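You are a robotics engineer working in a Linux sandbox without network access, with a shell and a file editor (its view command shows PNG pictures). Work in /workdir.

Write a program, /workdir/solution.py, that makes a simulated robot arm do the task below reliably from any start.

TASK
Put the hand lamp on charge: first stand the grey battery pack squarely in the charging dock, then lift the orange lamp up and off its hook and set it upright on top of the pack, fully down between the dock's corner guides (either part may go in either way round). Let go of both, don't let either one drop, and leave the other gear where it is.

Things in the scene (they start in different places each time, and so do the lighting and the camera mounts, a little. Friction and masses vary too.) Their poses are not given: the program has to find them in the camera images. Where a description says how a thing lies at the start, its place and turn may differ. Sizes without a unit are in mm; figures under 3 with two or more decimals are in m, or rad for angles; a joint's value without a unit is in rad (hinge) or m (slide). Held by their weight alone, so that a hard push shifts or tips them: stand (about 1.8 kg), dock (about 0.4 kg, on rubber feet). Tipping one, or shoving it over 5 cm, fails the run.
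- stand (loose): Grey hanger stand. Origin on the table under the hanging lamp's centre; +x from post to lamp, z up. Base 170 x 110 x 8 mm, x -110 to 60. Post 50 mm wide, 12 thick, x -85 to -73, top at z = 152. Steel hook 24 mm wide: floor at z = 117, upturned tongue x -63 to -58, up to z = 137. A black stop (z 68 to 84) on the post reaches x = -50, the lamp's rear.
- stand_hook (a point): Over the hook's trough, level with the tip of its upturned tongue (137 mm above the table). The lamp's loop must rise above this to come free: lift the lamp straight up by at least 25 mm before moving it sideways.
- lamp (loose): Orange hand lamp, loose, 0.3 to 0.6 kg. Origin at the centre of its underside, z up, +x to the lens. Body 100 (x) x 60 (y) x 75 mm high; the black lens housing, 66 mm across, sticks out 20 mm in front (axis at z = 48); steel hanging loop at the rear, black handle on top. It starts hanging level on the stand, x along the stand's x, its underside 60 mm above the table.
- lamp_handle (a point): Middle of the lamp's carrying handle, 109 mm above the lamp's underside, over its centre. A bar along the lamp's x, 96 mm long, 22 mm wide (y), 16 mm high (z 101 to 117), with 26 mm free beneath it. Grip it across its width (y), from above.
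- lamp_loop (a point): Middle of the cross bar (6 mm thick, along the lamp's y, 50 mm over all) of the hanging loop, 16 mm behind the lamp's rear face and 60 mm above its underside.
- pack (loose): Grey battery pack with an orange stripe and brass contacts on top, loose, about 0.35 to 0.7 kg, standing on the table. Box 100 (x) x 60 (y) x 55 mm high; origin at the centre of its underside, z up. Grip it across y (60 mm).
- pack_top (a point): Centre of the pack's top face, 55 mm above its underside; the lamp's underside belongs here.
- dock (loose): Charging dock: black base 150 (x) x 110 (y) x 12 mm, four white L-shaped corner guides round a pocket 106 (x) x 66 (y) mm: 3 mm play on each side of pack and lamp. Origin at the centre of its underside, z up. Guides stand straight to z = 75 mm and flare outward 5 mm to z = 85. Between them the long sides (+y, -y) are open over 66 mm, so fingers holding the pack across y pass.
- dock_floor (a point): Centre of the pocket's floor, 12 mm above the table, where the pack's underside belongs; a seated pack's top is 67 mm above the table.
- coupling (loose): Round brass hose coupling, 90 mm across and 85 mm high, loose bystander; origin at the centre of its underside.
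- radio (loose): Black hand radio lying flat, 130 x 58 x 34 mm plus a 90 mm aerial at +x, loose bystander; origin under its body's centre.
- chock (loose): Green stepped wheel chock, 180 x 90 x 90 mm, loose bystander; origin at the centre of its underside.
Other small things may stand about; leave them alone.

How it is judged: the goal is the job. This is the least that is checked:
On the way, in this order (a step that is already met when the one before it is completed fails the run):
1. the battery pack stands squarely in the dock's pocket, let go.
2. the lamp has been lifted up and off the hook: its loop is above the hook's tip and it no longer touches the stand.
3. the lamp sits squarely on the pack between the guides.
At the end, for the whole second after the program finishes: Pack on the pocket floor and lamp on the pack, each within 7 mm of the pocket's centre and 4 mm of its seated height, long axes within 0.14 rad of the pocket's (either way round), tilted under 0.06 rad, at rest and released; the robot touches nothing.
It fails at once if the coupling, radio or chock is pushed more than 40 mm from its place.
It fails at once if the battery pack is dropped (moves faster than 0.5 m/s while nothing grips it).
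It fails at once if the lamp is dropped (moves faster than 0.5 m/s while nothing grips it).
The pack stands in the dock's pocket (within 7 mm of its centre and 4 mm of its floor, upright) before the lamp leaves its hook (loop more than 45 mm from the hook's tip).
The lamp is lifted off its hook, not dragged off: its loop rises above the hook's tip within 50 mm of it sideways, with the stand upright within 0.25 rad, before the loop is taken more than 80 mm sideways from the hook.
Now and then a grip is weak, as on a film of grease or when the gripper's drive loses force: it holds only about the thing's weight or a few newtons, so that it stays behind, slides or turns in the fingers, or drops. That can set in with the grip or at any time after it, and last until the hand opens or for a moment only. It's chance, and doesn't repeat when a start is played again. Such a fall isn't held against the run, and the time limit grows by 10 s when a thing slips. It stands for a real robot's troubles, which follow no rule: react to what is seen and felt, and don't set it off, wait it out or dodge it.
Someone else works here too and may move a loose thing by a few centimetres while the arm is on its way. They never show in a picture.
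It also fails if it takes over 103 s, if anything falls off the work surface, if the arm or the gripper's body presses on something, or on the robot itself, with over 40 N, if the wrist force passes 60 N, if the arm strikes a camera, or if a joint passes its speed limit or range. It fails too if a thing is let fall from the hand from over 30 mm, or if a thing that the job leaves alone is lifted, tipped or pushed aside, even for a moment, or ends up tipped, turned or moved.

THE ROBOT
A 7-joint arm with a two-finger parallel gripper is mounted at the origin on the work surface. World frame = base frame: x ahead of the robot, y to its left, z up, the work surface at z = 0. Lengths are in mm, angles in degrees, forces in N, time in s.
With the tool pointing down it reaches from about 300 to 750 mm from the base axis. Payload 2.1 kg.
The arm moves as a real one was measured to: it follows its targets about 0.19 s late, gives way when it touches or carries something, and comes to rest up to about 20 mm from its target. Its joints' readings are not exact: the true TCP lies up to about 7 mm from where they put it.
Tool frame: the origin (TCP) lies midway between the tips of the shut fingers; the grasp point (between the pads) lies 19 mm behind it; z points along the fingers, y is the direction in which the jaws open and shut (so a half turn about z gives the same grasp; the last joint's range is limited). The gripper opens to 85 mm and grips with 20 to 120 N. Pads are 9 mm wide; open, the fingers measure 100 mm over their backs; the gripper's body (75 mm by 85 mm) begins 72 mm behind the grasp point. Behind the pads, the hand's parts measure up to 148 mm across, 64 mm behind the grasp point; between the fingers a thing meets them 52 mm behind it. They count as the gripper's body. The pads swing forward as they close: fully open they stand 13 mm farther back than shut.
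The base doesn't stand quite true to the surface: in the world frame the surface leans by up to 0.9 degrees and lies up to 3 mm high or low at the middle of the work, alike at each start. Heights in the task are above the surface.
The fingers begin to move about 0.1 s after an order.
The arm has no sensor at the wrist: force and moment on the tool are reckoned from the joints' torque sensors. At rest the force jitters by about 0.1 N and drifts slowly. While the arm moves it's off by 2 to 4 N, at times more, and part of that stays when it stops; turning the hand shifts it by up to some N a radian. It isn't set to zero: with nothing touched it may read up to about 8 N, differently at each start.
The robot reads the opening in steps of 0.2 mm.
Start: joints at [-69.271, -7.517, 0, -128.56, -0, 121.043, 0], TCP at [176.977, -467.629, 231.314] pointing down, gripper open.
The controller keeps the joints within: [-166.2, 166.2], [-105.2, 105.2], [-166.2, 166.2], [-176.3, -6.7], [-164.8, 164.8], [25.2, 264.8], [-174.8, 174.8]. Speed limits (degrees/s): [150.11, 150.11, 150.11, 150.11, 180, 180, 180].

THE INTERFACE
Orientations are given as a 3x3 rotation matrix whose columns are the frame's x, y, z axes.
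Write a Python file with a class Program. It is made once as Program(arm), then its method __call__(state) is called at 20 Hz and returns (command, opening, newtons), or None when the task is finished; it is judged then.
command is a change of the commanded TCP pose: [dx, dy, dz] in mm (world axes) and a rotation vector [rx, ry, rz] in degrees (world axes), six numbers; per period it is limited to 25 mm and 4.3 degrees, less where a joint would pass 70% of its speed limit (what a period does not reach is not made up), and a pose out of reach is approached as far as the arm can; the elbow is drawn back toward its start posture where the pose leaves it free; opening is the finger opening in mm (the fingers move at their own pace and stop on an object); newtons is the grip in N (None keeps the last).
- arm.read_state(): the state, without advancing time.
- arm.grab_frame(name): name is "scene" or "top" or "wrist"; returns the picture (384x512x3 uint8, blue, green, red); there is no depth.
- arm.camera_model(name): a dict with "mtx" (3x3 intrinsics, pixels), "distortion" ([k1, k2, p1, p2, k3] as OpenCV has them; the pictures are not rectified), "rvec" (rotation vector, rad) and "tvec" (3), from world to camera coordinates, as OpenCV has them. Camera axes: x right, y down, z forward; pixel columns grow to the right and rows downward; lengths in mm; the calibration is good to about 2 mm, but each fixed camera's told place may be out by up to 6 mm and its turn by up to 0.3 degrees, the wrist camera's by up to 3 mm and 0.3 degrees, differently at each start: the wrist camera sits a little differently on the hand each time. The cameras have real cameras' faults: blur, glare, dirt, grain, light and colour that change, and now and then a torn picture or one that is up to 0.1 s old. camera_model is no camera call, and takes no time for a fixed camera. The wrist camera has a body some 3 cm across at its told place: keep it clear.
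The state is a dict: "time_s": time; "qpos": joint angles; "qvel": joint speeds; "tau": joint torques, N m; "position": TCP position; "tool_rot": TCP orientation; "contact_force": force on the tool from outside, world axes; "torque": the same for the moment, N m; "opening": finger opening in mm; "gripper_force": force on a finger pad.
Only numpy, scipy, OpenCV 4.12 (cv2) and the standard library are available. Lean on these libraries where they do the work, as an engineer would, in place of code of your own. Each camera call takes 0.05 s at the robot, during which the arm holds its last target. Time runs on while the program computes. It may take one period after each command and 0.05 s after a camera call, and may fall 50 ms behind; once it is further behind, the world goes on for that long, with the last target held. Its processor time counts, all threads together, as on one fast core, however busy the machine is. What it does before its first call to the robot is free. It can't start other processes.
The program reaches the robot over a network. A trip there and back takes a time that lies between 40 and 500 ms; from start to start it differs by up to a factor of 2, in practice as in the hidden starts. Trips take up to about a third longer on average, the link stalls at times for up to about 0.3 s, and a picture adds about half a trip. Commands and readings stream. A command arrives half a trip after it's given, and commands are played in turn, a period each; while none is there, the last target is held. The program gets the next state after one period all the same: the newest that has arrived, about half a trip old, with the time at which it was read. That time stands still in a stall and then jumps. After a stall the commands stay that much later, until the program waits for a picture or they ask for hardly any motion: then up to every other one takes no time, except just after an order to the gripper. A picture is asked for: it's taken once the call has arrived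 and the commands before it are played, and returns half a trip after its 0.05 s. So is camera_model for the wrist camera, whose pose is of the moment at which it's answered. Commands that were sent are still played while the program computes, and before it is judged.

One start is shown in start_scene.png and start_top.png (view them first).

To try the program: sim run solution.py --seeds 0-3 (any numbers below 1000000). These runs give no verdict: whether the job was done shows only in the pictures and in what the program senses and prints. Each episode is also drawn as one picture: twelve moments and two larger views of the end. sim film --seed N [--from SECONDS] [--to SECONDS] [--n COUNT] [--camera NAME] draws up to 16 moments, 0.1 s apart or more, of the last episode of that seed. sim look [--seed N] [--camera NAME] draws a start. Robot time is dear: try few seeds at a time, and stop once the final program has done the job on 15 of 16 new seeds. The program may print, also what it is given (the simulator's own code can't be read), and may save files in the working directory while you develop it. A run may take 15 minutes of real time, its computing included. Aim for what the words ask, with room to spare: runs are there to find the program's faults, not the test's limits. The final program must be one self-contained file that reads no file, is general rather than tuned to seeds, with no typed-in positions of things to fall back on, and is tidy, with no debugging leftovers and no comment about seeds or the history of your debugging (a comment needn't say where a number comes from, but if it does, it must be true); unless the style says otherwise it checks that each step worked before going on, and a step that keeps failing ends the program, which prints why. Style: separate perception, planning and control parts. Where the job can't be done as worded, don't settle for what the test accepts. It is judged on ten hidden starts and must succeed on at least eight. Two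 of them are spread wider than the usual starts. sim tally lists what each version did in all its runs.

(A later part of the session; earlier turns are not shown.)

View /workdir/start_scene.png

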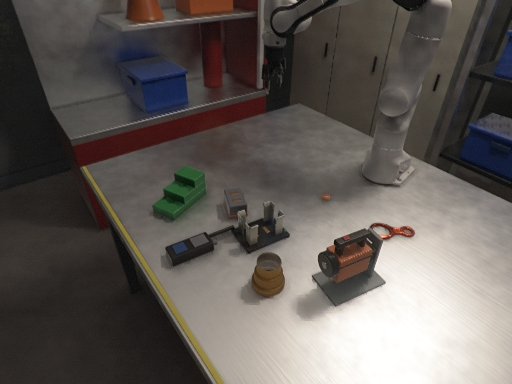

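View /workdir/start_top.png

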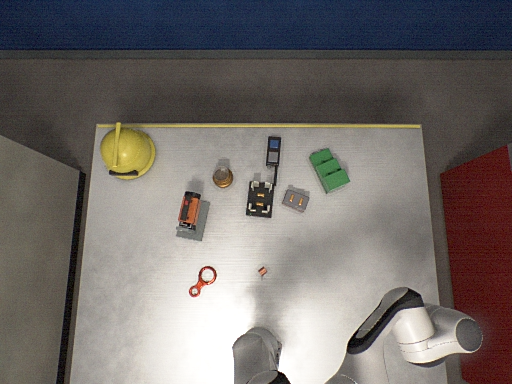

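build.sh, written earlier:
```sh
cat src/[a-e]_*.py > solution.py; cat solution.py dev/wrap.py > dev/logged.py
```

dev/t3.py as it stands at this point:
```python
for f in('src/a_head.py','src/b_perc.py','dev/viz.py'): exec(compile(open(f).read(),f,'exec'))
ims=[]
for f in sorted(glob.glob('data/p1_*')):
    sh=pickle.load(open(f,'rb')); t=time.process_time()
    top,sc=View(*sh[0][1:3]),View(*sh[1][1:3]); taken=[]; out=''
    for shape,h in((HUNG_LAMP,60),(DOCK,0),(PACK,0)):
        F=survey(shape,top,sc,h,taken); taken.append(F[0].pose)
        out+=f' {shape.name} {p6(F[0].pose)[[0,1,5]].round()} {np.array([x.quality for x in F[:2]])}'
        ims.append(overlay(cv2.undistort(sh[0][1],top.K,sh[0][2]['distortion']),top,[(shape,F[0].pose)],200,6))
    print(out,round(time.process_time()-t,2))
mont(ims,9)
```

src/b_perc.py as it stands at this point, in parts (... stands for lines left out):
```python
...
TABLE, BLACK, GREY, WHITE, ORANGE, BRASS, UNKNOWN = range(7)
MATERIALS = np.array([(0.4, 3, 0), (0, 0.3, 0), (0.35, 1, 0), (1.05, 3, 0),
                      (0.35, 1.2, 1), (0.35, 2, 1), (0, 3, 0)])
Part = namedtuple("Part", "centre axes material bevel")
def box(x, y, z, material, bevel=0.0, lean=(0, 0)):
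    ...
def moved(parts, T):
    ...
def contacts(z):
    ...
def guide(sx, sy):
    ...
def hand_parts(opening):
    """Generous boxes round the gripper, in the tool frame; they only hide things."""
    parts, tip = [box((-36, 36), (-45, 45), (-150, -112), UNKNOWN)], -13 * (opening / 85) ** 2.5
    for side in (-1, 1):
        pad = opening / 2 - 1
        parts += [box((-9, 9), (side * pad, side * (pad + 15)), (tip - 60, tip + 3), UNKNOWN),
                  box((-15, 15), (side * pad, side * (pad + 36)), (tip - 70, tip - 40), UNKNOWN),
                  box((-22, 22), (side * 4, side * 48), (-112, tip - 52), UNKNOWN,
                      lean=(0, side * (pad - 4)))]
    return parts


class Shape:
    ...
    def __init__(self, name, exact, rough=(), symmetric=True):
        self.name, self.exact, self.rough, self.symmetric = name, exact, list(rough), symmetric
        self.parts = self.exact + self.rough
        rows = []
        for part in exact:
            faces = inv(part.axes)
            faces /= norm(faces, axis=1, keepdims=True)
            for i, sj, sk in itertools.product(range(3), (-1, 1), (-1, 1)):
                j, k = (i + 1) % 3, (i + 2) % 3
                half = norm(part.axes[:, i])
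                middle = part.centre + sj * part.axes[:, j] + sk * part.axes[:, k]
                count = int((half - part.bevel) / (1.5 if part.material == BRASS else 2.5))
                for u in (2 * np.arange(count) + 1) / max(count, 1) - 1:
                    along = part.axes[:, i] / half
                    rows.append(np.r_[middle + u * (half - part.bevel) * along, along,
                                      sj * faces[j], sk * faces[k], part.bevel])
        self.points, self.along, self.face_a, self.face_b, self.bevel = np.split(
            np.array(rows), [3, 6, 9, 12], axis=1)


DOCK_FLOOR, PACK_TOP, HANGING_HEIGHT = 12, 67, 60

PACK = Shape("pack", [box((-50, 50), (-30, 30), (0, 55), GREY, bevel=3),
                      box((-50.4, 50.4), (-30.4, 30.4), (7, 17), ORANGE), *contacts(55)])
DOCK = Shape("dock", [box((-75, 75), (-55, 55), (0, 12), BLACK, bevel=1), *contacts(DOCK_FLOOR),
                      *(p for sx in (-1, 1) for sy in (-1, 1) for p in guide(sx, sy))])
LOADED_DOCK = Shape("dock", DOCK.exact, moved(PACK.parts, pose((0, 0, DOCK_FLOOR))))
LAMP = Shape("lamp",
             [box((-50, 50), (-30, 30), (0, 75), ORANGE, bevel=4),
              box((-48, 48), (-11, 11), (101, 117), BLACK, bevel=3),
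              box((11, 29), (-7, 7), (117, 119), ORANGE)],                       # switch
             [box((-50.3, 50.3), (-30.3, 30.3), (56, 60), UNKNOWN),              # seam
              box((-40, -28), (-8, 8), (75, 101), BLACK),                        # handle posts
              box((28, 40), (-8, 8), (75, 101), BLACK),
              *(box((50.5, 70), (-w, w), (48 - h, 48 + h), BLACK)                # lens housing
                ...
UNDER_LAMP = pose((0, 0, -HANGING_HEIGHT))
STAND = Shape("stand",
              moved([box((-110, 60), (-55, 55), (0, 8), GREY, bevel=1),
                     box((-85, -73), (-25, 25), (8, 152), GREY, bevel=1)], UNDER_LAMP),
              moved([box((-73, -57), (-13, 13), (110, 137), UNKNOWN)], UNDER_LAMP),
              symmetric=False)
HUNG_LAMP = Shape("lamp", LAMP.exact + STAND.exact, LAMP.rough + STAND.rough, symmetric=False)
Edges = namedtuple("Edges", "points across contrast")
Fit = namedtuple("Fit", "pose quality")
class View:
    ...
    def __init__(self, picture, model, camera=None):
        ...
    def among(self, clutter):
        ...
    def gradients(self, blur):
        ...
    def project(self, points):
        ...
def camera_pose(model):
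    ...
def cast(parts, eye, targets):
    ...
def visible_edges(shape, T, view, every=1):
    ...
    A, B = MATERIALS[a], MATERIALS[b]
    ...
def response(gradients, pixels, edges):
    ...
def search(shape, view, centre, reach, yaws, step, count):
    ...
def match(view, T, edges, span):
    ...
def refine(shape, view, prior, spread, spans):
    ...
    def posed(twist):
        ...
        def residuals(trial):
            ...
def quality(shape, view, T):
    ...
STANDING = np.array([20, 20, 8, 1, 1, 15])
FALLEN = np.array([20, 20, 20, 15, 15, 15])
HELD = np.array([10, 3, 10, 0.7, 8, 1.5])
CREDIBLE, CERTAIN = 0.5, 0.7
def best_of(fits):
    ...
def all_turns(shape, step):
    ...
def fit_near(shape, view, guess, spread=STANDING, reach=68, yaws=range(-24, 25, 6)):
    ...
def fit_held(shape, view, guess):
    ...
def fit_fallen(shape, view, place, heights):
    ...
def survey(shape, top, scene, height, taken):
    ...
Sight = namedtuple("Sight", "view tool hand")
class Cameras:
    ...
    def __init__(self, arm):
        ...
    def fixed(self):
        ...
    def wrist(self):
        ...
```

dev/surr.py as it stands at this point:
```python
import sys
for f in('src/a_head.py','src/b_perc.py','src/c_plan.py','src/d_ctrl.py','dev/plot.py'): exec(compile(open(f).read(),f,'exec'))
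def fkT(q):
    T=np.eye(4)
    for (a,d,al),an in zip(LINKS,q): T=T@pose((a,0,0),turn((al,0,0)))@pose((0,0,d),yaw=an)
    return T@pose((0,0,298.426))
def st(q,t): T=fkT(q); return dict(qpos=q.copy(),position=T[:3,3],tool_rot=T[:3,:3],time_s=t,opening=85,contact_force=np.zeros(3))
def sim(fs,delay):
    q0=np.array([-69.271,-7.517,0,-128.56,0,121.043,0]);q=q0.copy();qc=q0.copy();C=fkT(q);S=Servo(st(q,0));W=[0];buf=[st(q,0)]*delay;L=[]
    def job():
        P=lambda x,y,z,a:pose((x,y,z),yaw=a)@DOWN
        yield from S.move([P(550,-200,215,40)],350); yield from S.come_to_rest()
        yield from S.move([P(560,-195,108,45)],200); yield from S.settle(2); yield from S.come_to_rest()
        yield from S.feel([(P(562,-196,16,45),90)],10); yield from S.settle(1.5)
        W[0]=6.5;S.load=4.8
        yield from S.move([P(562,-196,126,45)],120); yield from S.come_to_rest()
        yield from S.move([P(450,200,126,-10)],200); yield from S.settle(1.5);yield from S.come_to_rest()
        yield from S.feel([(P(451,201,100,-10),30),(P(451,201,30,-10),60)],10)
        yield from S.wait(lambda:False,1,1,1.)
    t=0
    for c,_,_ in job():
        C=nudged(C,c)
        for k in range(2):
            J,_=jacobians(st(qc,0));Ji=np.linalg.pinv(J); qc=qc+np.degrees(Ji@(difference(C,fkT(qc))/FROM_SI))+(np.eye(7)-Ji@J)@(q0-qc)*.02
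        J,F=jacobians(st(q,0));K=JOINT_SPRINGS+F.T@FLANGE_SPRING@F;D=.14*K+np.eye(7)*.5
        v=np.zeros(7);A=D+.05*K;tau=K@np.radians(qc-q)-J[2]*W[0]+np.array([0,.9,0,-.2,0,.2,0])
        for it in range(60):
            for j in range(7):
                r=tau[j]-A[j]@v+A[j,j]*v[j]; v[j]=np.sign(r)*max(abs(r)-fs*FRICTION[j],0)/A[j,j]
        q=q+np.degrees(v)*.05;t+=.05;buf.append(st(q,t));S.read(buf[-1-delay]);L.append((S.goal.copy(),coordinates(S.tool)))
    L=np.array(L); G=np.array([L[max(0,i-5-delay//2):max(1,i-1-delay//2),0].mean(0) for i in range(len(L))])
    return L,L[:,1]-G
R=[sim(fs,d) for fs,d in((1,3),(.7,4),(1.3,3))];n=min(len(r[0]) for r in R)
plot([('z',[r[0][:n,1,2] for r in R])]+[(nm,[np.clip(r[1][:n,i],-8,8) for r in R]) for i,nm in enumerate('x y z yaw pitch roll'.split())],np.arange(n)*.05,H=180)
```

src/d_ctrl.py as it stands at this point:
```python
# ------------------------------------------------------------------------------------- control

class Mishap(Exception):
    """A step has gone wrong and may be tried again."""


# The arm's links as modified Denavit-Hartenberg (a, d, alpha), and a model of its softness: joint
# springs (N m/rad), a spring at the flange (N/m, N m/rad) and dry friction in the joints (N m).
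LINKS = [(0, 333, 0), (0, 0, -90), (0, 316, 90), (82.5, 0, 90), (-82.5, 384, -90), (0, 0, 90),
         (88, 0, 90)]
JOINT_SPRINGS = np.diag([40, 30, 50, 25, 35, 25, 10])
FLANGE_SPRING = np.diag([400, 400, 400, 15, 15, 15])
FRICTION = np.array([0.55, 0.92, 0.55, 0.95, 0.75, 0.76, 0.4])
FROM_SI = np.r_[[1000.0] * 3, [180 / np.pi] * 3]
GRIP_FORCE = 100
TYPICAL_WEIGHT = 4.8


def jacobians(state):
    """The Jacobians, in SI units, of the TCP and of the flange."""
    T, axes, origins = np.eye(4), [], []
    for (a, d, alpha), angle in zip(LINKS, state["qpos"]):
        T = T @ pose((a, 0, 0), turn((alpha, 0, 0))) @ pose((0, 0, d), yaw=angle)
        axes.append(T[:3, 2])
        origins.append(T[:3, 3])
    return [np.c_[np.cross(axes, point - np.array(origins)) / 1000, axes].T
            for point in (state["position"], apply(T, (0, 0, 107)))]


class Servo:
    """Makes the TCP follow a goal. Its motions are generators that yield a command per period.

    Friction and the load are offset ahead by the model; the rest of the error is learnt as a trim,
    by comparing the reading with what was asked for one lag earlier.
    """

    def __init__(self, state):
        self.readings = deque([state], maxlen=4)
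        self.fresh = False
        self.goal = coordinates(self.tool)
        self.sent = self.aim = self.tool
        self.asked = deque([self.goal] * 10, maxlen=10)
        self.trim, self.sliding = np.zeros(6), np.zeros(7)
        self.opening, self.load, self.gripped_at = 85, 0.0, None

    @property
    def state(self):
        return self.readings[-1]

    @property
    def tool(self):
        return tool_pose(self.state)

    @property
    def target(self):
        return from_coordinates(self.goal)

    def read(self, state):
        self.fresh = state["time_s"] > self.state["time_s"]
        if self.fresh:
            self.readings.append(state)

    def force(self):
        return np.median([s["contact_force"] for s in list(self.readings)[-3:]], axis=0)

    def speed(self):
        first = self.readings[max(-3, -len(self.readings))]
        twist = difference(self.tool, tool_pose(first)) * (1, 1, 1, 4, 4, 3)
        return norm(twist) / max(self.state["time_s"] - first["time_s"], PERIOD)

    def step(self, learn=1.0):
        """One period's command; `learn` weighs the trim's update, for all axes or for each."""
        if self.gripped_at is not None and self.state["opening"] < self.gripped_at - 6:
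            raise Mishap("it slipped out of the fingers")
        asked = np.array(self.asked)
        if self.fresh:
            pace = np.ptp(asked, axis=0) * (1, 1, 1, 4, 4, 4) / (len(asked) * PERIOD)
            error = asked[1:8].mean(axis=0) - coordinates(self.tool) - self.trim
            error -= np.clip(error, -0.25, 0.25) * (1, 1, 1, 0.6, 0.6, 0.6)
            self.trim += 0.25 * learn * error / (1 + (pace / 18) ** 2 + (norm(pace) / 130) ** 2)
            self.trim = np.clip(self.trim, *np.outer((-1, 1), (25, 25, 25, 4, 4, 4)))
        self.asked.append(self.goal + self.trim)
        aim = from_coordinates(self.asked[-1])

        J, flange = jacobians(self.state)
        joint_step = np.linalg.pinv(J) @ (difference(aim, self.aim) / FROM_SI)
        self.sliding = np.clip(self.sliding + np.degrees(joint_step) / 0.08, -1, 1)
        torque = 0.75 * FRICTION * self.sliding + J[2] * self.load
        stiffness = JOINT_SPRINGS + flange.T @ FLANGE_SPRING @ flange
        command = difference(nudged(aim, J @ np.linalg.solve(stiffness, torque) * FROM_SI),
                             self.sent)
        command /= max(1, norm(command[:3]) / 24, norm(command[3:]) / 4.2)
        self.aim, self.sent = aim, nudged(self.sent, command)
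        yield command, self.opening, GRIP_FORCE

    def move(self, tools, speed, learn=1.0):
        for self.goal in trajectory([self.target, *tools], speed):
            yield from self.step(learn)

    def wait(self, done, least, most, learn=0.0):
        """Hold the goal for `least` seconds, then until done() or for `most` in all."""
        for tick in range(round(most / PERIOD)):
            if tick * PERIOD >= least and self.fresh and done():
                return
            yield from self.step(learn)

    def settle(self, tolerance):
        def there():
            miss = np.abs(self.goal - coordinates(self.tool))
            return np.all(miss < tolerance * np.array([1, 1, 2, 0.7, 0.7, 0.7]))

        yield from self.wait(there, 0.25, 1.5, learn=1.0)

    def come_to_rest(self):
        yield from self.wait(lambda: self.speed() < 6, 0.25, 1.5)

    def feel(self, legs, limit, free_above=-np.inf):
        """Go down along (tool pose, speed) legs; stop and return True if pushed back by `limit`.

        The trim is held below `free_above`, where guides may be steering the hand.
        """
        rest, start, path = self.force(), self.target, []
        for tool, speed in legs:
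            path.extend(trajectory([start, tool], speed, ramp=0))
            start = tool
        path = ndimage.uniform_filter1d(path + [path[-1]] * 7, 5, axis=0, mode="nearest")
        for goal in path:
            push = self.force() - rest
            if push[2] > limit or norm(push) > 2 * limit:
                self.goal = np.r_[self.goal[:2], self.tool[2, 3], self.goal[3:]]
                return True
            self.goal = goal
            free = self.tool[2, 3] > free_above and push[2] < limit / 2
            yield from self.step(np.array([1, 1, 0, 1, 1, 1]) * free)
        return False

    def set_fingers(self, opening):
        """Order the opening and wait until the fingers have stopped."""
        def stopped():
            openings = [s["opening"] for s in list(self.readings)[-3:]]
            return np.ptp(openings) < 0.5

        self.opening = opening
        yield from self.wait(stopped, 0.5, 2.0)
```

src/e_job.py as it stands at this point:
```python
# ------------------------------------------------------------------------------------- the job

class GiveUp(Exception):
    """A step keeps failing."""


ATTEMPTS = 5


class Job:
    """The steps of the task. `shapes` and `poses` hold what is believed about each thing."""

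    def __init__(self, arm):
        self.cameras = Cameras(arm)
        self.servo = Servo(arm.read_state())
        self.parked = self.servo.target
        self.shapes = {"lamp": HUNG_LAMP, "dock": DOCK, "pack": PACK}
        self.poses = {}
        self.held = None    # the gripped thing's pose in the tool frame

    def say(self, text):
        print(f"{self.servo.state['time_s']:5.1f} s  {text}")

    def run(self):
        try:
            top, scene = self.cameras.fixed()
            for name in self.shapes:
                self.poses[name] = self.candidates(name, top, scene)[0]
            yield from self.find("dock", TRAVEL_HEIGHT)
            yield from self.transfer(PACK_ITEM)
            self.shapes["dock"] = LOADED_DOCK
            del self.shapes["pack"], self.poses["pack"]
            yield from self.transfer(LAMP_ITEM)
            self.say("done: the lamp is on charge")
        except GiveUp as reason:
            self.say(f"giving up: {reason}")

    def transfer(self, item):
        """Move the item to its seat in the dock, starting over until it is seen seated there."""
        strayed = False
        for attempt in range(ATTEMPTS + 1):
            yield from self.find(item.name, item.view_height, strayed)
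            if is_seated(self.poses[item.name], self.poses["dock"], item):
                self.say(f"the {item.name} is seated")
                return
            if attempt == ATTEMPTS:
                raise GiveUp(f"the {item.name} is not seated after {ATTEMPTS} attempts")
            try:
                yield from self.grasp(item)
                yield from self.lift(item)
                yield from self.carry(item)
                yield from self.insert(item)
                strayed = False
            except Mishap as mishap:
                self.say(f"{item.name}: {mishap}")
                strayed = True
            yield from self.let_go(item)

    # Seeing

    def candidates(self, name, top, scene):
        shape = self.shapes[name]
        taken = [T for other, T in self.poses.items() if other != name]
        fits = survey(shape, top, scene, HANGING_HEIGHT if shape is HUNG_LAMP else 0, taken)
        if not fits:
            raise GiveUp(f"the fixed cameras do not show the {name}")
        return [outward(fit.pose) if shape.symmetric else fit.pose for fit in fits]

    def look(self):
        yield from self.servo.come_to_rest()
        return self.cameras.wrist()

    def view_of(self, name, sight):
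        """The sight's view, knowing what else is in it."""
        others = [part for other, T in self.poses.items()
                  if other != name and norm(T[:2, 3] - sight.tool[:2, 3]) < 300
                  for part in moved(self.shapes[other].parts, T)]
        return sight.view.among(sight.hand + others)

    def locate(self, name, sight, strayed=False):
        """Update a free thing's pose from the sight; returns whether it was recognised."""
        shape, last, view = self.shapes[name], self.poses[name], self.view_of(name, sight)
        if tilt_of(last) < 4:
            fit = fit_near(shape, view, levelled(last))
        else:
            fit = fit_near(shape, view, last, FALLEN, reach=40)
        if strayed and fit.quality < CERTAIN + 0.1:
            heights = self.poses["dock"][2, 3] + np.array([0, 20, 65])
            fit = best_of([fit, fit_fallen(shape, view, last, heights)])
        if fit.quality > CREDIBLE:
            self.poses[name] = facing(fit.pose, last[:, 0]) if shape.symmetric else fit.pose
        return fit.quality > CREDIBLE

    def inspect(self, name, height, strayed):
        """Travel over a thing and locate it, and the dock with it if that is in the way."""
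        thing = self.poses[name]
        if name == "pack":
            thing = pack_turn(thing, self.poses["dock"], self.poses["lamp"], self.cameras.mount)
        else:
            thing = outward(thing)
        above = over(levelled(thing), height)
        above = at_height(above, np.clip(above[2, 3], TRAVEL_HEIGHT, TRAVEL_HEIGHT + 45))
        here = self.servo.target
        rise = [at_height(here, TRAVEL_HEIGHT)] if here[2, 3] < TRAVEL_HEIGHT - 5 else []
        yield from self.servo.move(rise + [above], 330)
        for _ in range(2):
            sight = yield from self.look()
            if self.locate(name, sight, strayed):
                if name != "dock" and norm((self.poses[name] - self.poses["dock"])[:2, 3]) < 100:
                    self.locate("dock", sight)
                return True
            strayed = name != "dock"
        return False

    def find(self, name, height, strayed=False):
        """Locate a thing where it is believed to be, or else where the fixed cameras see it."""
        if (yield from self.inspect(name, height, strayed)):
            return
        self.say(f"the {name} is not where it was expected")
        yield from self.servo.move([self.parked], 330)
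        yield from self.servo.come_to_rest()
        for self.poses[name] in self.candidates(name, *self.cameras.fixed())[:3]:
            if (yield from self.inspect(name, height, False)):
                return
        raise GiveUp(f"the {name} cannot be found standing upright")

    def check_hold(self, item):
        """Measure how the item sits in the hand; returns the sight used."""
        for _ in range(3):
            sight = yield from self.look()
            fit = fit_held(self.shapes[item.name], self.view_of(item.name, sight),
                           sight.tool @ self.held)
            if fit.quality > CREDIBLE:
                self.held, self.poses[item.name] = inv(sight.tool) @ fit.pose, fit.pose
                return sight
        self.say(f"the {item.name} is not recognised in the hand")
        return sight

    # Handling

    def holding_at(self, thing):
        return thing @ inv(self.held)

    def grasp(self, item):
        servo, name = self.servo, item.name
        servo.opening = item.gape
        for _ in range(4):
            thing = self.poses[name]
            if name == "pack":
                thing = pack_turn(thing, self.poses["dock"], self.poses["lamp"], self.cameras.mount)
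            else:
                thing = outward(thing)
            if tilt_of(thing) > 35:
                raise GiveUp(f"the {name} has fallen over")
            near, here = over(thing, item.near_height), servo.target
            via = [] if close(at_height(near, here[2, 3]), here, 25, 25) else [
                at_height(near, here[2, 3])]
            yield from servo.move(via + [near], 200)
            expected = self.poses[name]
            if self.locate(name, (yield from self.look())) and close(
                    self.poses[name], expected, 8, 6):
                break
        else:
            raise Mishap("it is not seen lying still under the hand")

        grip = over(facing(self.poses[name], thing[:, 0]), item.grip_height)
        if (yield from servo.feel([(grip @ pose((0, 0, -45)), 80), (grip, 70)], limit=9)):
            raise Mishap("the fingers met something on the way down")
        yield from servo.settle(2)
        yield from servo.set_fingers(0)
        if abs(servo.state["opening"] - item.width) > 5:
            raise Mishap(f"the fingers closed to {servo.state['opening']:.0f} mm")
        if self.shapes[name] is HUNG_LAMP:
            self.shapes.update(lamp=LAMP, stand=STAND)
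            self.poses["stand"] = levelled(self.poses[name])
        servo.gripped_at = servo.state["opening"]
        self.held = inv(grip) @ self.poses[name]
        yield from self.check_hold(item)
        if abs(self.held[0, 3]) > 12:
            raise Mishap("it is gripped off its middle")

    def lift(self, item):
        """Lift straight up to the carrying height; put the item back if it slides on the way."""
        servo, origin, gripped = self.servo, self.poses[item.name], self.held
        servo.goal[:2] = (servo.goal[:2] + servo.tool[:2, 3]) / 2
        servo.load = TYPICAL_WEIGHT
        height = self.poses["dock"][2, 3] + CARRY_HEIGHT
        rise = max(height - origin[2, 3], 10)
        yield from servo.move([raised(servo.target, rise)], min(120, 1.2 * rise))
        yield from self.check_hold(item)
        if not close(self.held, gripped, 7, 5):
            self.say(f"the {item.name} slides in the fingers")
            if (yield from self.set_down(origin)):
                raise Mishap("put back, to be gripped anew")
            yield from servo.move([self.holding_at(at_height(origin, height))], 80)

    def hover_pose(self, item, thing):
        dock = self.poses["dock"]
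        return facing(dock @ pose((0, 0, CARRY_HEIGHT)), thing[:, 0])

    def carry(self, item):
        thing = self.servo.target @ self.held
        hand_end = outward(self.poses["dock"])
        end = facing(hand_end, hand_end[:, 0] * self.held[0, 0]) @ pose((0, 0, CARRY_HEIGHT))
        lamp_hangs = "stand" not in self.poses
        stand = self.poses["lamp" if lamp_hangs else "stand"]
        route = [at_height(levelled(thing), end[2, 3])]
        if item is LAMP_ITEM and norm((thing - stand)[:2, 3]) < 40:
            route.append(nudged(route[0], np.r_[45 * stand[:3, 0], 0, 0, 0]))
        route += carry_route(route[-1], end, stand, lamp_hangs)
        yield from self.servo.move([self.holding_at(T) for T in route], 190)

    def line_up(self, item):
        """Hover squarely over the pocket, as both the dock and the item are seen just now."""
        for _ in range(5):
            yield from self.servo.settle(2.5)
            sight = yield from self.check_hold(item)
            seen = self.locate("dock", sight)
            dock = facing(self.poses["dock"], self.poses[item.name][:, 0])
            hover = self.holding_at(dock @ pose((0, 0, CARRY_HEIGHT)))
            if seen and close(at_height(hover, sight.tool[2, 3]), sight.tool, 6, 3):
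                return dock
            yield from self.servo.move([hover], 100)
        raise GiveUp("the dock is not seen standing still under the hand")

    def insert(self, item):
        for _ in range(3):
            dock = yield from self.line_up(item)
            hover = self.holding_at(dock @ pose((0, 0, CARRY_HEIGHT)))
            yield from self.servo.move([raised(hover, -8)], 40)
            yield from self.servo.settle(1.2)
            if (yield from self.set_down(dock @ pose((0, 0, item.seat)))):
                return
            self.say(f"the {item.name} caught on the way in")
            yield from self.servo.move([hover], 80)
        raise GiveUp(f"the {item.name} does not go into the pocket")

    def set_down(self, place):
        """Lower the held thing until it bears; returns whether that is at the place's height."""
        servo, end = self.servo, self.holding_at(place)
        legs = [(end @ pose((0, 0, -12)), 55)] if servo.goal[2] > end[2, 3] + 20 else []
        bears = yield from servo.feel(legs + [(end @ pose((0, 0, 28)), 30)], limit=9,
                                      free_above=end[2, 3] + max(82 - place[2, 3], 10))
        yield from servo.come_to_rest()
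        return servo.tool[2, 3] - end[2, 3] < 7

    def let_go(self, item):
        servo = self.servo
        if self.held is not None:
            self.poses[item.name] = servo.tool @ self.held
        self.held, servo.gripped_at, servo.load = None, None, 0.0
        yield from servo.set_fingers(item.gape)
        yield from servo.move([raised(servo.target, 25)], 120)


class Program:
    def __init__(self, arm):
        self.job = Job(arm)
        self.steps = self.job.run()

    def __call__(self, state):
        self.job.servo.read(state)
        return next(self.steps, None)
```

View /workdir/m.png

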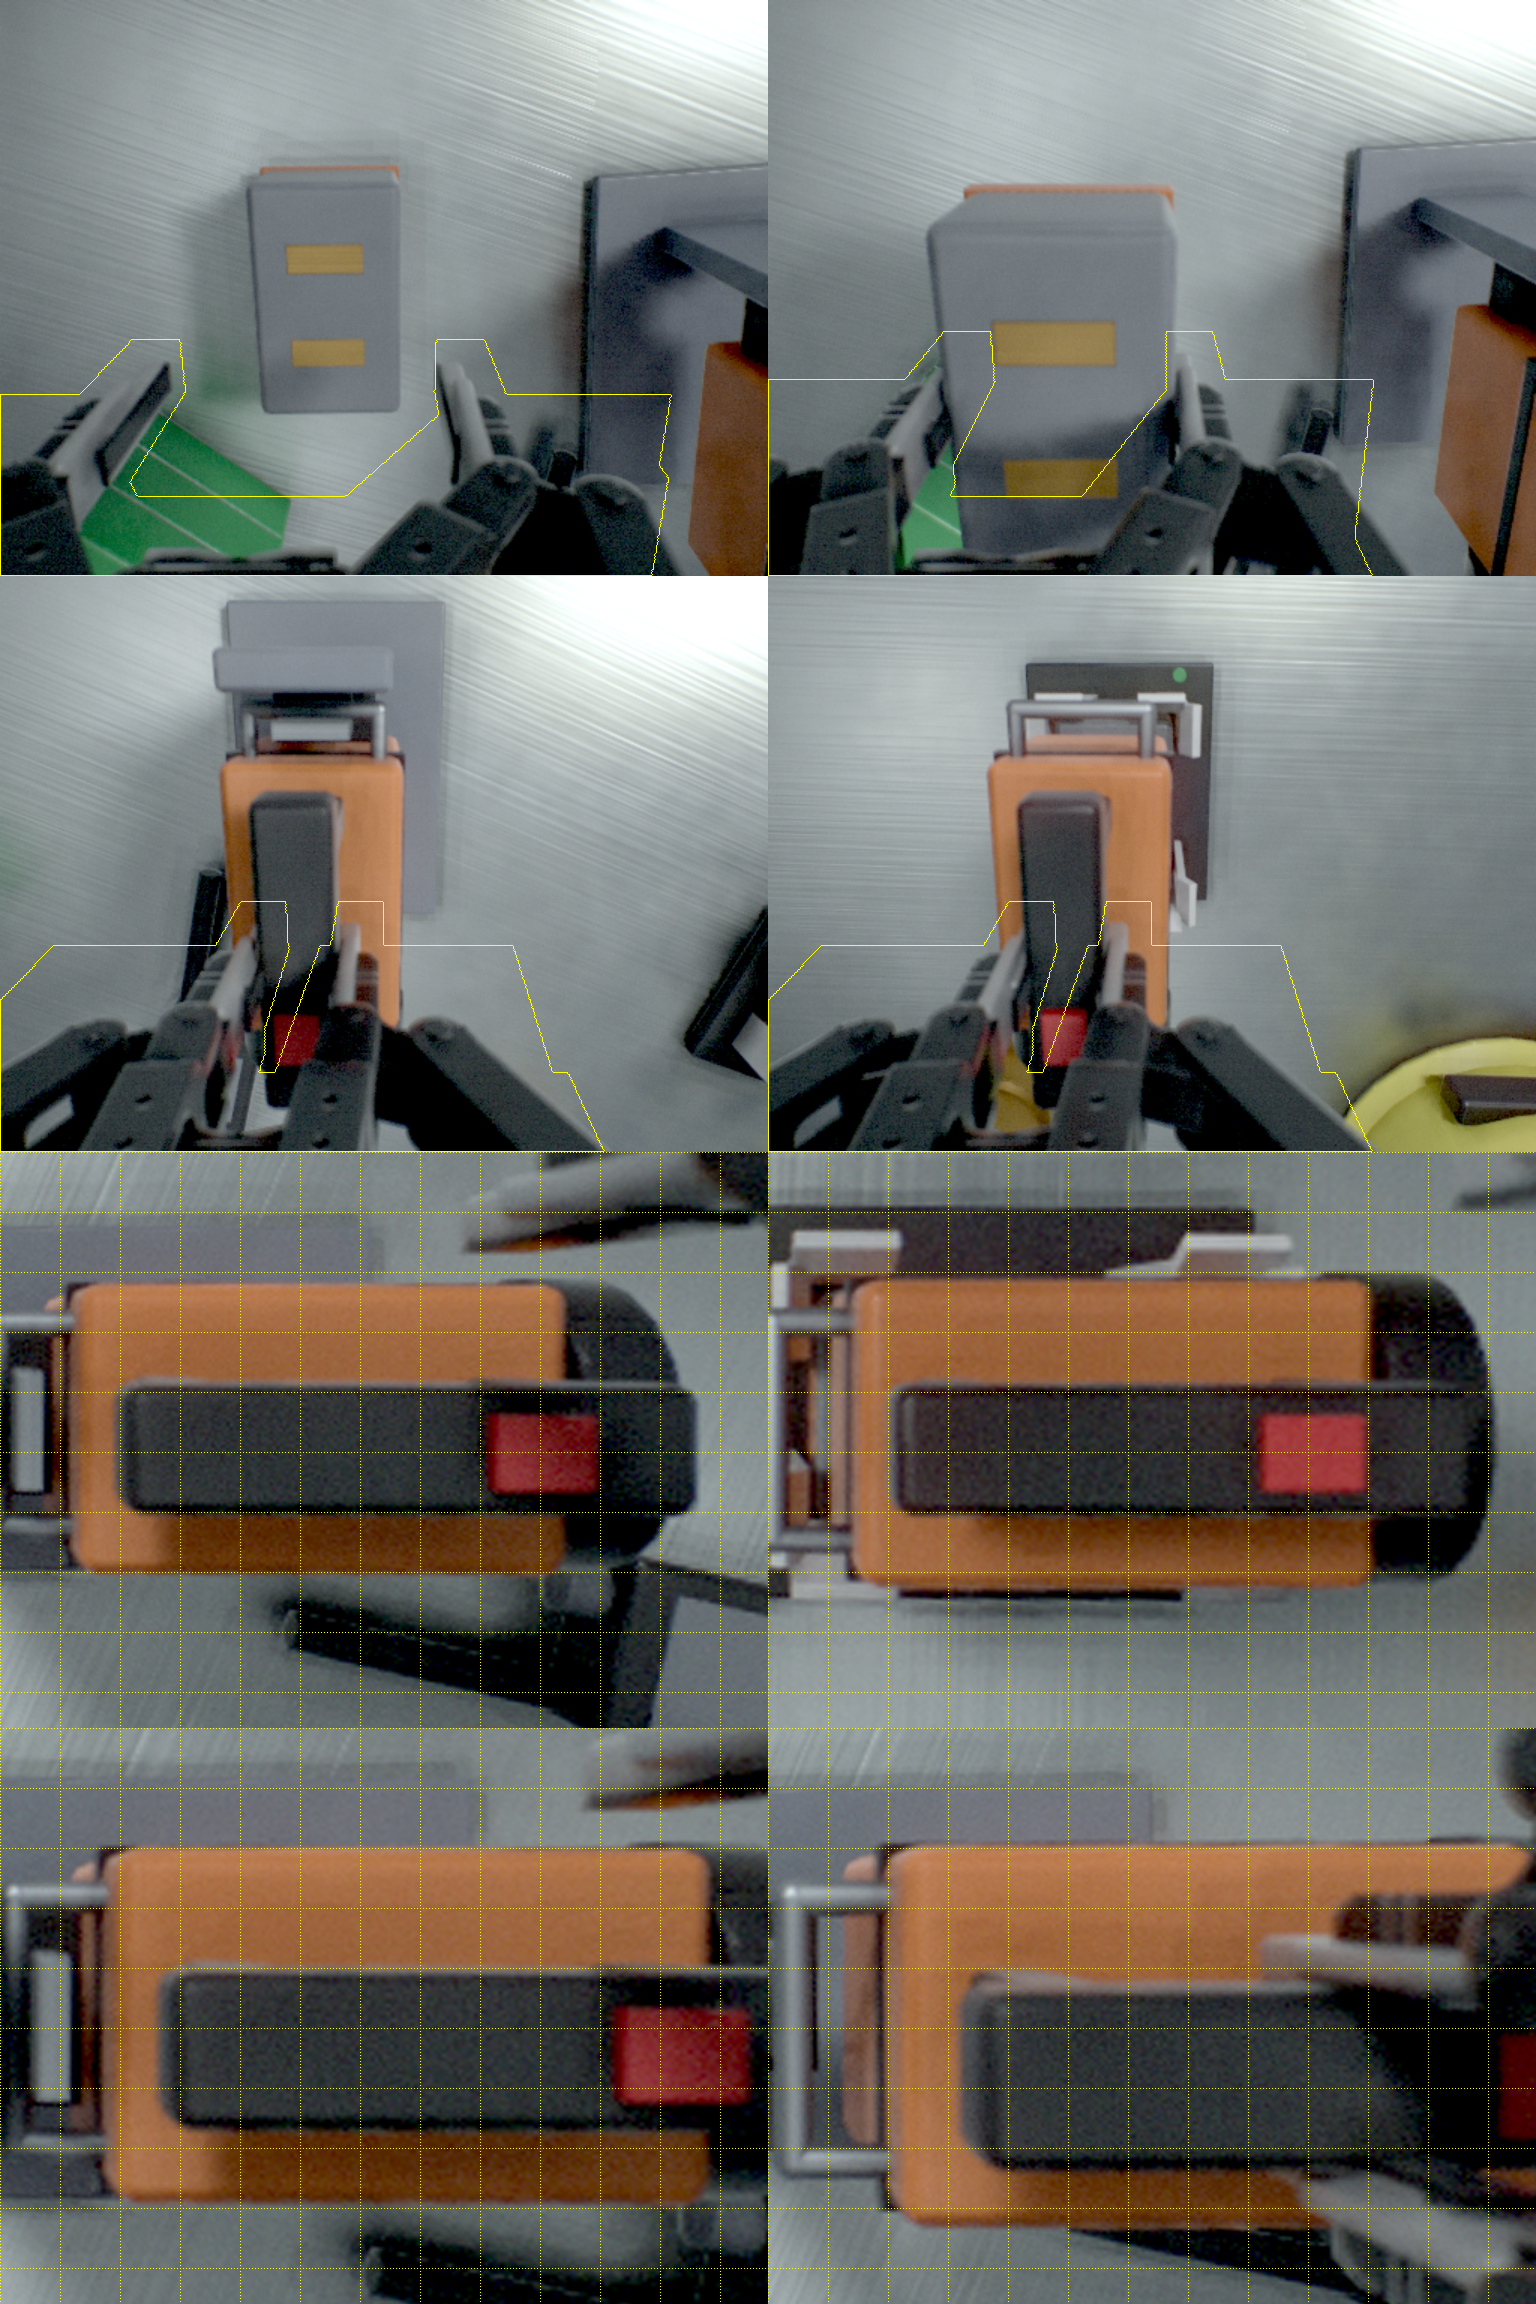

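```bash
cd /workdir; python3 - <<'E'
s=open('src/b_perc.py').read()
s=s.replace("box((-36, 36), (-45, 45), (-150, -112)","box((-31, 31), (-45, 45), (-150, -116)")
s=s.replace("pad = opening / 2 - 1","pad = opening / 2").replace("box((-9, 9), (side * pad, side * (pad + 15)), (tip - 60, tip + 3)","box((-6, 6), (side * pad, side * (pad + 14)), (tip - 60, tip)")
s=s.replace("box((-15, 15), (side * pad, side * (pad + 36)), (tip - 70, tip - 40)","box((-10, 10), (side * (pad + 2), side * (pad + 36)), (tip - 80, tip - 50)")
s=s.replace("box((-22, 22), (side * 4, side * 48), (-112, tip - 52)","box((-17, 17), (side * 6, side * 44), (-116, tip - 64)").replace("side * (pad - 4)","side * (pad - 6)")
s=s.replace("box((11, 29), (-7, 7), (117, 119)","box((12, 28), (-7, 7), (117, 120)")
open('src/b_perc.py','w').write(s)
s=open('src/d_ctrl.py').read()
s=s.replace("self.trim += 0.25 *","self.trim += 0.14 *").replace("self.goal[:2], self.tool[2, 3], self","self.goal[:2], self.tool[2, 3] - 4, self")
open('src/d_ctrl.py','w').write(s)
s=open('src/c_plan.py').read()
s=s.replace("ramp=0.35","ramp=0.6")
open('src/c_plan.py','w').write(s)
s=open('src/e_job.py').read()
s=s.replace('abs(servo.state["opening"] - item.width) > 5','not -8 < servo.state["opening"] - item.width < 3')
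open('src/e_job.py','w').write(s)
E
sh build.sh; sim run dev/logged.py --seeds 2-5 | cut -c1-170
```

```text
seed 2: ran (50.05 s, 1.77 s of it while the program computed)
  peaks (forces smoothed over 0.04 s; joint_speed as a share of its limit): {'wrist_N': 14.29, 'joint_speed': 0.24}; upsets: ['pack was moved 19 mm at 7.4 s']
  printed:
    /workdir/data/run_001.pkl
      4.4    fit_near DOCK q=0.96 [ 507.1 -191.    -1.3   -0.8   -0.9  -16.9] in tool [  -1.8  -11.3 -214.1   -1.    -0.5    1.3] 0.07s
      6.6    fit_near PACK q=0.87 [589.7 -15.7  -0.4  -0.2  -0.5 -18. ] in tool [   3.7   -6.2 -214.3    0.    -0.4    1. ] 0.04s
      8.5    fit_near PACK q=0.87 [606.1 -23.3  -0.6  -0.3  -0.9 -18.1] in tool [  19.1   -0.8 -105.9    0.1   -0.7    0. ] 0.04s
     10.0    fit_near PACK q=0.87 [606.2 -23.8  -0.7  -0.3  -1.1 -18.1] in tool [  -2.4    2.7 -108.3    0.3    0.2   -0.1] 0.04s
     13.0    fit_held PACK q=0.87 [607.  -21.    0.4   0.1  -1.2 -17.8] in tool [ -2.2   1.3 -17.3   0.2   0.1   0.7] 0.01s
     15.2    fit_held PACK q=0.85 [608.4 -19.7 107.4   0.4  -1.  -17.5] in tool [ -2.5   1.6 -17.1   0.4   0.3   0.7] 0.01s
     17.7    fit_held PACK q=0.83 [ 503.7 -189.5  109.6   -0.6   -0.7  -17.1] in tool [ -2.6   1.7 -17.    0.5   0.3   0.5] 0.01s
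     17.7    fit_near DOCK q=0.85 [ 507.1 -189.6   -0.8   -0.8   -1.   -16.9] in tool [  -1.2    4.7 -127.4    0.3    0.     0.7] 0.05s
     26.2    fit_near PACK q=0.89 [ 505.9 -193.1   14.1   -0.9   -0.   -16.9] in tool [  -0.4   -2.3 -217.3   -0.7    0.3    0.5] 0.04s
     26.2    fit_near DOCK q=0.91 [ 506.9 -191.1   -1.7   -0.9   -0.9  -16.9] in tool [  -0.1   -0.  -233.    -0.7   -0.6    0.5] 0.05s
     25.9 s  the pack is seated
     30.3    fit_near HUNG_LAMP q=0.69 [513.  350.5  54.3   0.3  -0.8 -20.1] in tool [   0.6   -1.9 -192.     1.1    0.2    0.8] 0.05s
     31.9    fit_near HUNG_LAMP q=0.70 [510.3 351.5  56.8   0.1  -0.1 -19.8] in tool [  -1.4    1.9 -136.    -0.1    0.4    0.4] 0.05s
     34.7    fit_held LAMP q=0.71 [510.9 351.5  57.6  -0.1  -1.3 -19.8] in tool [ -0.8   1.6 -86.1   0.2  -0.9   0.2] 0.01s
     36.8    fit_held LAMP q=0.78 [511.1 353.8 111.9   0.5  -1.3 -19.5] in tool [ -0.6   1.6 -86.1   0.2  -1.    0.2] 0.01s
     41.7    fit_held LAMP q=0.79 [ 507.3 -187.4  107.9   -1.    -0.9  -16.4] in tool [ -1.    1.7 -85.9   0.2  -0.9   0.2] 0.02s
     41.7    fit_near LOADED_DOCK q=0.91 [ 507.  -191.1   -1.6   -1.3   -1.3  -17. ] in tool [  -0.2    0.3 -195.5   -0.2   -1.2   -0.4] 0.06s
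     48.5    fit_near LAMP q=0.92 [ 507.1 -191.7   67.6   -0.5   -0.7  -16.4] in tool [  -0.7    2.1 -193.9   -0.4   -0.5    1.2] 0.04s
     48.5    fit_near LOADED_DOCK q=0.89 [ 506.8 -192.    -3.5   -1.2   -1.   -16.9] in tool [  -1.2    1.8 -265.    -1.1   -0.8    0.6] 0.06s
     48.2 s  the lamp is seated
     48.2 s  done: the lamp is on charge
seed 3: ran (50.53 s, 1.79 s of it while the program computed)
  peaks (forces smoothed over 0.04 s; joint_speed as a share of its limit): {'wrist_N': 11.05, 'joint_speed': 0.43}; upsets: ['pack was moved 25 mm at 7.3 s']
  printed:
    /workdir/data/run_001.pkl
      5.5    fit_near DOCK q=0.86 [525.5 190.3  -0.1  -1.   -0.9   2.2] in tool [   2.2   -6.4 -211.    -1.4   -1.     0.9] 0.08s
      9.1    fit_near PACK q=0.88 [ 534.7 -338.8    0.4    1.1   -0.6 -111.6] in tool [   9.2   22.2 -214.4    1.2   -1.  -178.8] 0.04s
     11.1    fit_near PACK q=0.86 [ 535.2 -336.2    1.2    0.4   -0.5 -111.3] in tool [   0.5   -3.3 -104.9   -0.4    0.1  179.7] 0.04s
     14.2    fit_held PACK q=0.89 [ 536.9 -336.9    3.3    0.6   -1.  -111.3] in tool [   0.8    0.8  -14.4   -0.    -0.7 -179.7] 0.02s
     16.4    fit_held PACK q=0.93 [ 538.1 -338.   109.4    0.5   -1.2 -111.1] in tool [   1.     0.9  -14.6   -0.1   -0.6 -179.8] 0.01s
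     22.1    fit_held PACK q=0.83 [ 526.3  190.7  108.5    1.3    0.9 -178.6] in tool [   0.4    1.1  -14.2   -0.2   -0.6 -179.8] 0.01s
     22.1    fit_near DOCK q=0.82 [524.5 191.9   0.7  -1.   -1.2   2.2] in tool [  -4.2    5.2 -121.8    0.5    0.3    1. ] 0.06s
     29.7    fit_near PACK q=0.79 [ 524.1  191.    12.7    0.1   -0.5 -177.9] in tool [  -0.    -0.3 -220.     0.1   -0.8  179.8] 0.04s
     29.7    fit_near DOCK q=0.87 [525.5 190.1   0.   -1.   -1.    2.2] in tool [   1.3   -1.2 -232.7   -0.9   -0.7   -0.2] 0.06s
     29.4 s  the pack is seated
     32.3    fit_near HUNG_LAMP q=0.73 [551.4 -76.7  62.4   0.5   0.5   5. ] in tool [   1.1    3.1 -189.4    0.8    0.4    0.6] 0.05s
     34.0    fit_near HUNG_LAMP q=0.76 [551.5 -78.2  60.7  -0.9   0.8   5.6] in tool [   1.5   -1.9 -139.4   -1.6   -0.1    0.6] 0.06s
     36.9    fit_held LAMP q=0.73 [553.9 -76.6  61.4  -0.9  -1.2   5.7] in tool [  2.7   0.3 -85.7  -0.2  -2.1  -0.1] 0.01s
     39.1    fit_held LAMP q=0.78 [554.8 -77.3 113.   -1.1  -0.8   5.6] in tool [  1.7   0.4 -86.2  -0.1  -1.3  -0.1] 0.02s
     42.3    fit_held LAMP q=0.74 [521.5 194.2 109.3  -1.2   0.3   1.8] in tool [  1.1   0.1 -86.5  -0.3  -0.   -0.3] 0.01s
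     42.3    fit_near LOADED_DOCK q=0.83 [525.3 190.4   0.3  -1.5  -0.9   2.1] in tool [   5.4   -2.1 -195.6   -0.5   -1.3   -0.1] 0.06s
     49.0    fit_near LAMP q=0.91 [525.6 189.8  67.6  -1.   -0.8   2.3] in tool [  -3.7   -1.2 -193.    -1.    -0.5    0.6] 0.04s
     49.0    fit_near LOADED_DOCK q=0.87 [525.6 189.4  -0.7  -1.   -1.    2. ] in tool [  -3.9   -1.6 -261.3   -1.    -0.7    0.3] 0.06s
     48.7 s  the lamp is seated
     48.7 s  done: the lamp is on charge
seed 4: ran (51.83 s, 1.69 s of it while the program computed)
  peaks (forces smoothed over 0.04 s; joint_speed as a share of its limit): {'wrist_N': 11.03, 'joint_speed': 0.27}
  printed:
    /workdir/data/run_001.pkl
      4.7    fit_near DOCK q=0.95 [ 521.4 -354.7   -2.9   -1.3   -1.     0.2] in tool [  -0.3   -9.1 -214.2   -1.    -0.9    0.9] 0.06s
      7.9    fit_near PACK q=0.95 [657.3 -16.9  -4.4  -0.7  -0.9  47.9] in tool [   0.9   -6.9 -217.9   -0.2   -1.5    2.4] 0.04s
      9.9    fit_near PACK q=0.92 [656.  -15.2  -3.8  -0.4  -0.8  48.2] in tool [   2.4    1.8 -105.3    0.1   -0.1    0.3] 0.04s
     13.0    fit_held PACK q=0.83 [655.5 -14.7  -0.8  -0.2  -0.1  48.6] in tool [ -4.    0.7 -15.2  -0.1   1.5   0.3] 0.02s
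     15.2    fit_held PACK q=0.85 [657.7 -15.1 103.5  -0.2   0.1  48.2] in tool [ -3.7   0.9 -15.4   0.1   1.3   0.2] 0.02s
     19.1    fit_held PACK q=0.89 [ 522.3 -348.4  107.3   -1.1   -1.4   -0.5] in tool [ -4.3   0.5 -14.9  -0.4   1.4  -0.1] 0.01s
     19.1    fit_near DOCK q=0.88 [ 522.2 -352.3   -0.8   -1.6   -0.6    0.3] in tool [  -9.8   -2.  -123.    -0.9    2.3    0.6] 0.06s
     27.1    fit_near PACK q=0.89 [ 519.8 -355.    13.2    0.1    0.2    0.3] in tool [  -2.1   -4.3 -218.1    0.2    0.3    0.3] 0.04s
     27.1    fit_near DOCK q=0.91 [ 521.5 -354.2   -2.9   -1.2   -1.1    0.1] in tool [  -0.4   -3.4 -234.2   -1.    -1.     0. ] 0.06s
     26.8 s  the pack is seated
     30.5    fit_near HUNG_LAMP q=0.66 [533.3 210.4  57.    1.4   0.1 -20. ] in tool [   9.1   -0.  -192.5    1.6    0.1    1.2] 0.05s
     32.3    fit_near HUNG_LAMP q=0.64 [532.6 210.7  56.7   1.2  -0.2 -20. ] in tool [  -1.     2.2 -137.9    0.2   -0.5    0.4] 0.05s
     35.1    fit_held LAMP q=0.74 [533.5 209.   55.7   0.5  -1.3 -20.2] in tool [  1.2  -0.2 -87.2  -0.4  -1.   -0.5] 0.01s
     37.2    fit_held LAMP q=0.74 [534.8 210.5 111.9   0.9  -1.5 -20.8] in tool [  0.9  -0.4 -87.7  -0.5  -1.   -0.6] 0.01s
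     43.5    fit_held LAMP q=0.81 [ 520.7 -354.2  106.6   -1.    -0.8    0.1] in tool [  0.5   0.1 -87.1  -0.3  -0.7  -0.6] 0.01s
     43.5    fit_near LOADED_DOCK q=0.89 [ 521.5 -353.5   -2.4   -1.6   -0.5    0.2] in tool [   1.1    2.2 -196.1   -0.8   -0.4   -0.4] 0.06s
     50.3    fit_near LAMP q=0.93 [ 520.6 -353.7   66.1   -1.1   -0.2    0.2] in tool [  -0.5   -0.2 -193.    -0.9   -0.2    0.6] 0.04s
     50.3    fit_near LOADED_DOCK q=0.89 [ 521.7 -354.6   -2.8   -1.6   -1.2   -0. ] in tool [   0.6   -0.7 -261.8   -1.3   -1.2    0.4] 0.06s
     50.0 s  the lamp is seated
     50.0 s  done: the lamp is on charge
seed 5: ran (46.99 s, 1.77 s of it while the program computed)
  peaks (forces smoothed over 0.04 s; joint_speed as a share of its limit): {'wrist_N': 11.67, 'joint_speed': 0.48}
  printed:
    /workdir/data/run_001.pkl
      4.7    fit_near DOCK q=0.96 [567.2 -77.6  -1.3  -0.9  -1.1 -12.6] in tool [  -0.9   -9.2 -213.6   -1.1   -0.9    1.3] 0.07s
      8.3    fit_near PACK q=0.86 [490.8 369.   -8.2  -0.7   1.   99.5] in tool [  -6.5    4.4 -220.6   -0.5   -0.3 -178.9] 0.04s
     10.1    fit_near PACK q=0.88 [489.8 369.3  -6.3  -1.3   1.4  99.6] in tool [  -1.5    1.  -104.3   -1.     0.3  179.9] 0.04s
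     13.1    fit_held PACK q=0.83 [493.2 372.3  -3.4  -2.    1.2 100.3] in tool [  -2.3    1.4  -15.7   -0.3   -0.5 -179.7] 0.01s
     15.2    fit_held PACK q=0.82 [494.6 373.7 104.1  -1.8   0.5  99.5] in tool [  -2.7    1.6  -15.6   -0.4   -0.8 -179.9] 0.01s
     19.7    fit_held PACK q=0.83 [566.9 -72.7 108.3   0.7   0.6 168.2] in tool [ -2.8   1.8 -15.6  -0.3  -1.  179.9] 0.02s
     19.7    fit_near DOCK q=0.86 [566.9 -75.6   0.3  -1.   -1.1 -12.5] in tool [  -5.2    0.7 -123.6   -0.     0.5   -0.8] 0.06s
     27.1    fit_near PACK q=0.85 [566.6 -78.2  12.1   0.5  -0.3 167.2] in tool [   0.    -2.1 -218.9    0.4   -0.7 -179.8] 0.04s
     27.1    fit_near DOCK q=0.96 [567.1 -76.9  -1.1  -0.9  -1.5 -12.6] in tool [   0.1   -0.7 -232.1   -0.7   -1.2    0.4] 0.07s
     26.9 s  the pack is seated
     29.5    fit_near HUNG_LAMP q=0.78 [ 531.4 -319.7   58.3   -0.5   -0.3   -9.8] in tool [  -0.8   -7.5 -190.3   -0.7   -0.3    1.7] 0.06s
     31.1    fit_near HUNG_LAMP q=0.80 [ 531.2 -319.    59.5   -0.8   -0.5   -9.9] in tool [   1.2    0.9 -136.5   -0.4   -0.6   -0. ] 0.05s
     33.7    fit_held LAMP q=0.78 [ 532.2 -317.8   59.9   -1.    -0.8   -9.9] in tool [  0.7   0.2 -86.1  -0.6  -0.3   0. ] 0.01s
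     35.9    fit_held LAMP q=0.79 [ 532.9 -319.8  115.    -1.6   -0.7   -9.8] in tool [ -0.2   0.1 -85.8  -0.7   0.1  -0. ] 0.02s
     39.2    fit_held LAMP q=0.81 [562.2 -74.7 109.4  -0.7  -1.4 -12.8] in tool [ -0.4   0.2 -85.5  -0.6   0.2  -0. ] 0.01s
     39.2    fit_near LOADED_DOCK q=0.93 [567.5 -76.2  -1.5  -1.3  -1.4 -12.6] in tool [   2.1    0.1 -196.6   -1.2    0.2    0.2] 0.06s
     45.5    fit_near LAMP q=0.92 [568.1 -77.4  65.2  -0.6  -0.6 -12.3] in tool [  -2.7   -0.3 -193.5   -0.5   -0.4    0.7] 0.04s
     45.5    fit_near LOADED_DOCK q=0.92 [567.1 -77.7  -1.4  -1.3  -1.3 -12.6] in tool [  -3.9   -0.7 -260.2   -1.1   -1.1    0.3] 0.06s
     45.3 s  the lamp is seated
     45.3 s  done: the lamp is on charge
seed 2 drawn, picture: /workdir/pics/film_23_2.png
seed 3 drawn, picture: /workdir/pics/film_23_3.png
seed 4 drawn, picture: /workdir/pics/film_23_4.png
seed 5 drawn, picture: /workdir/pics/film_23_5.png
4 run
```

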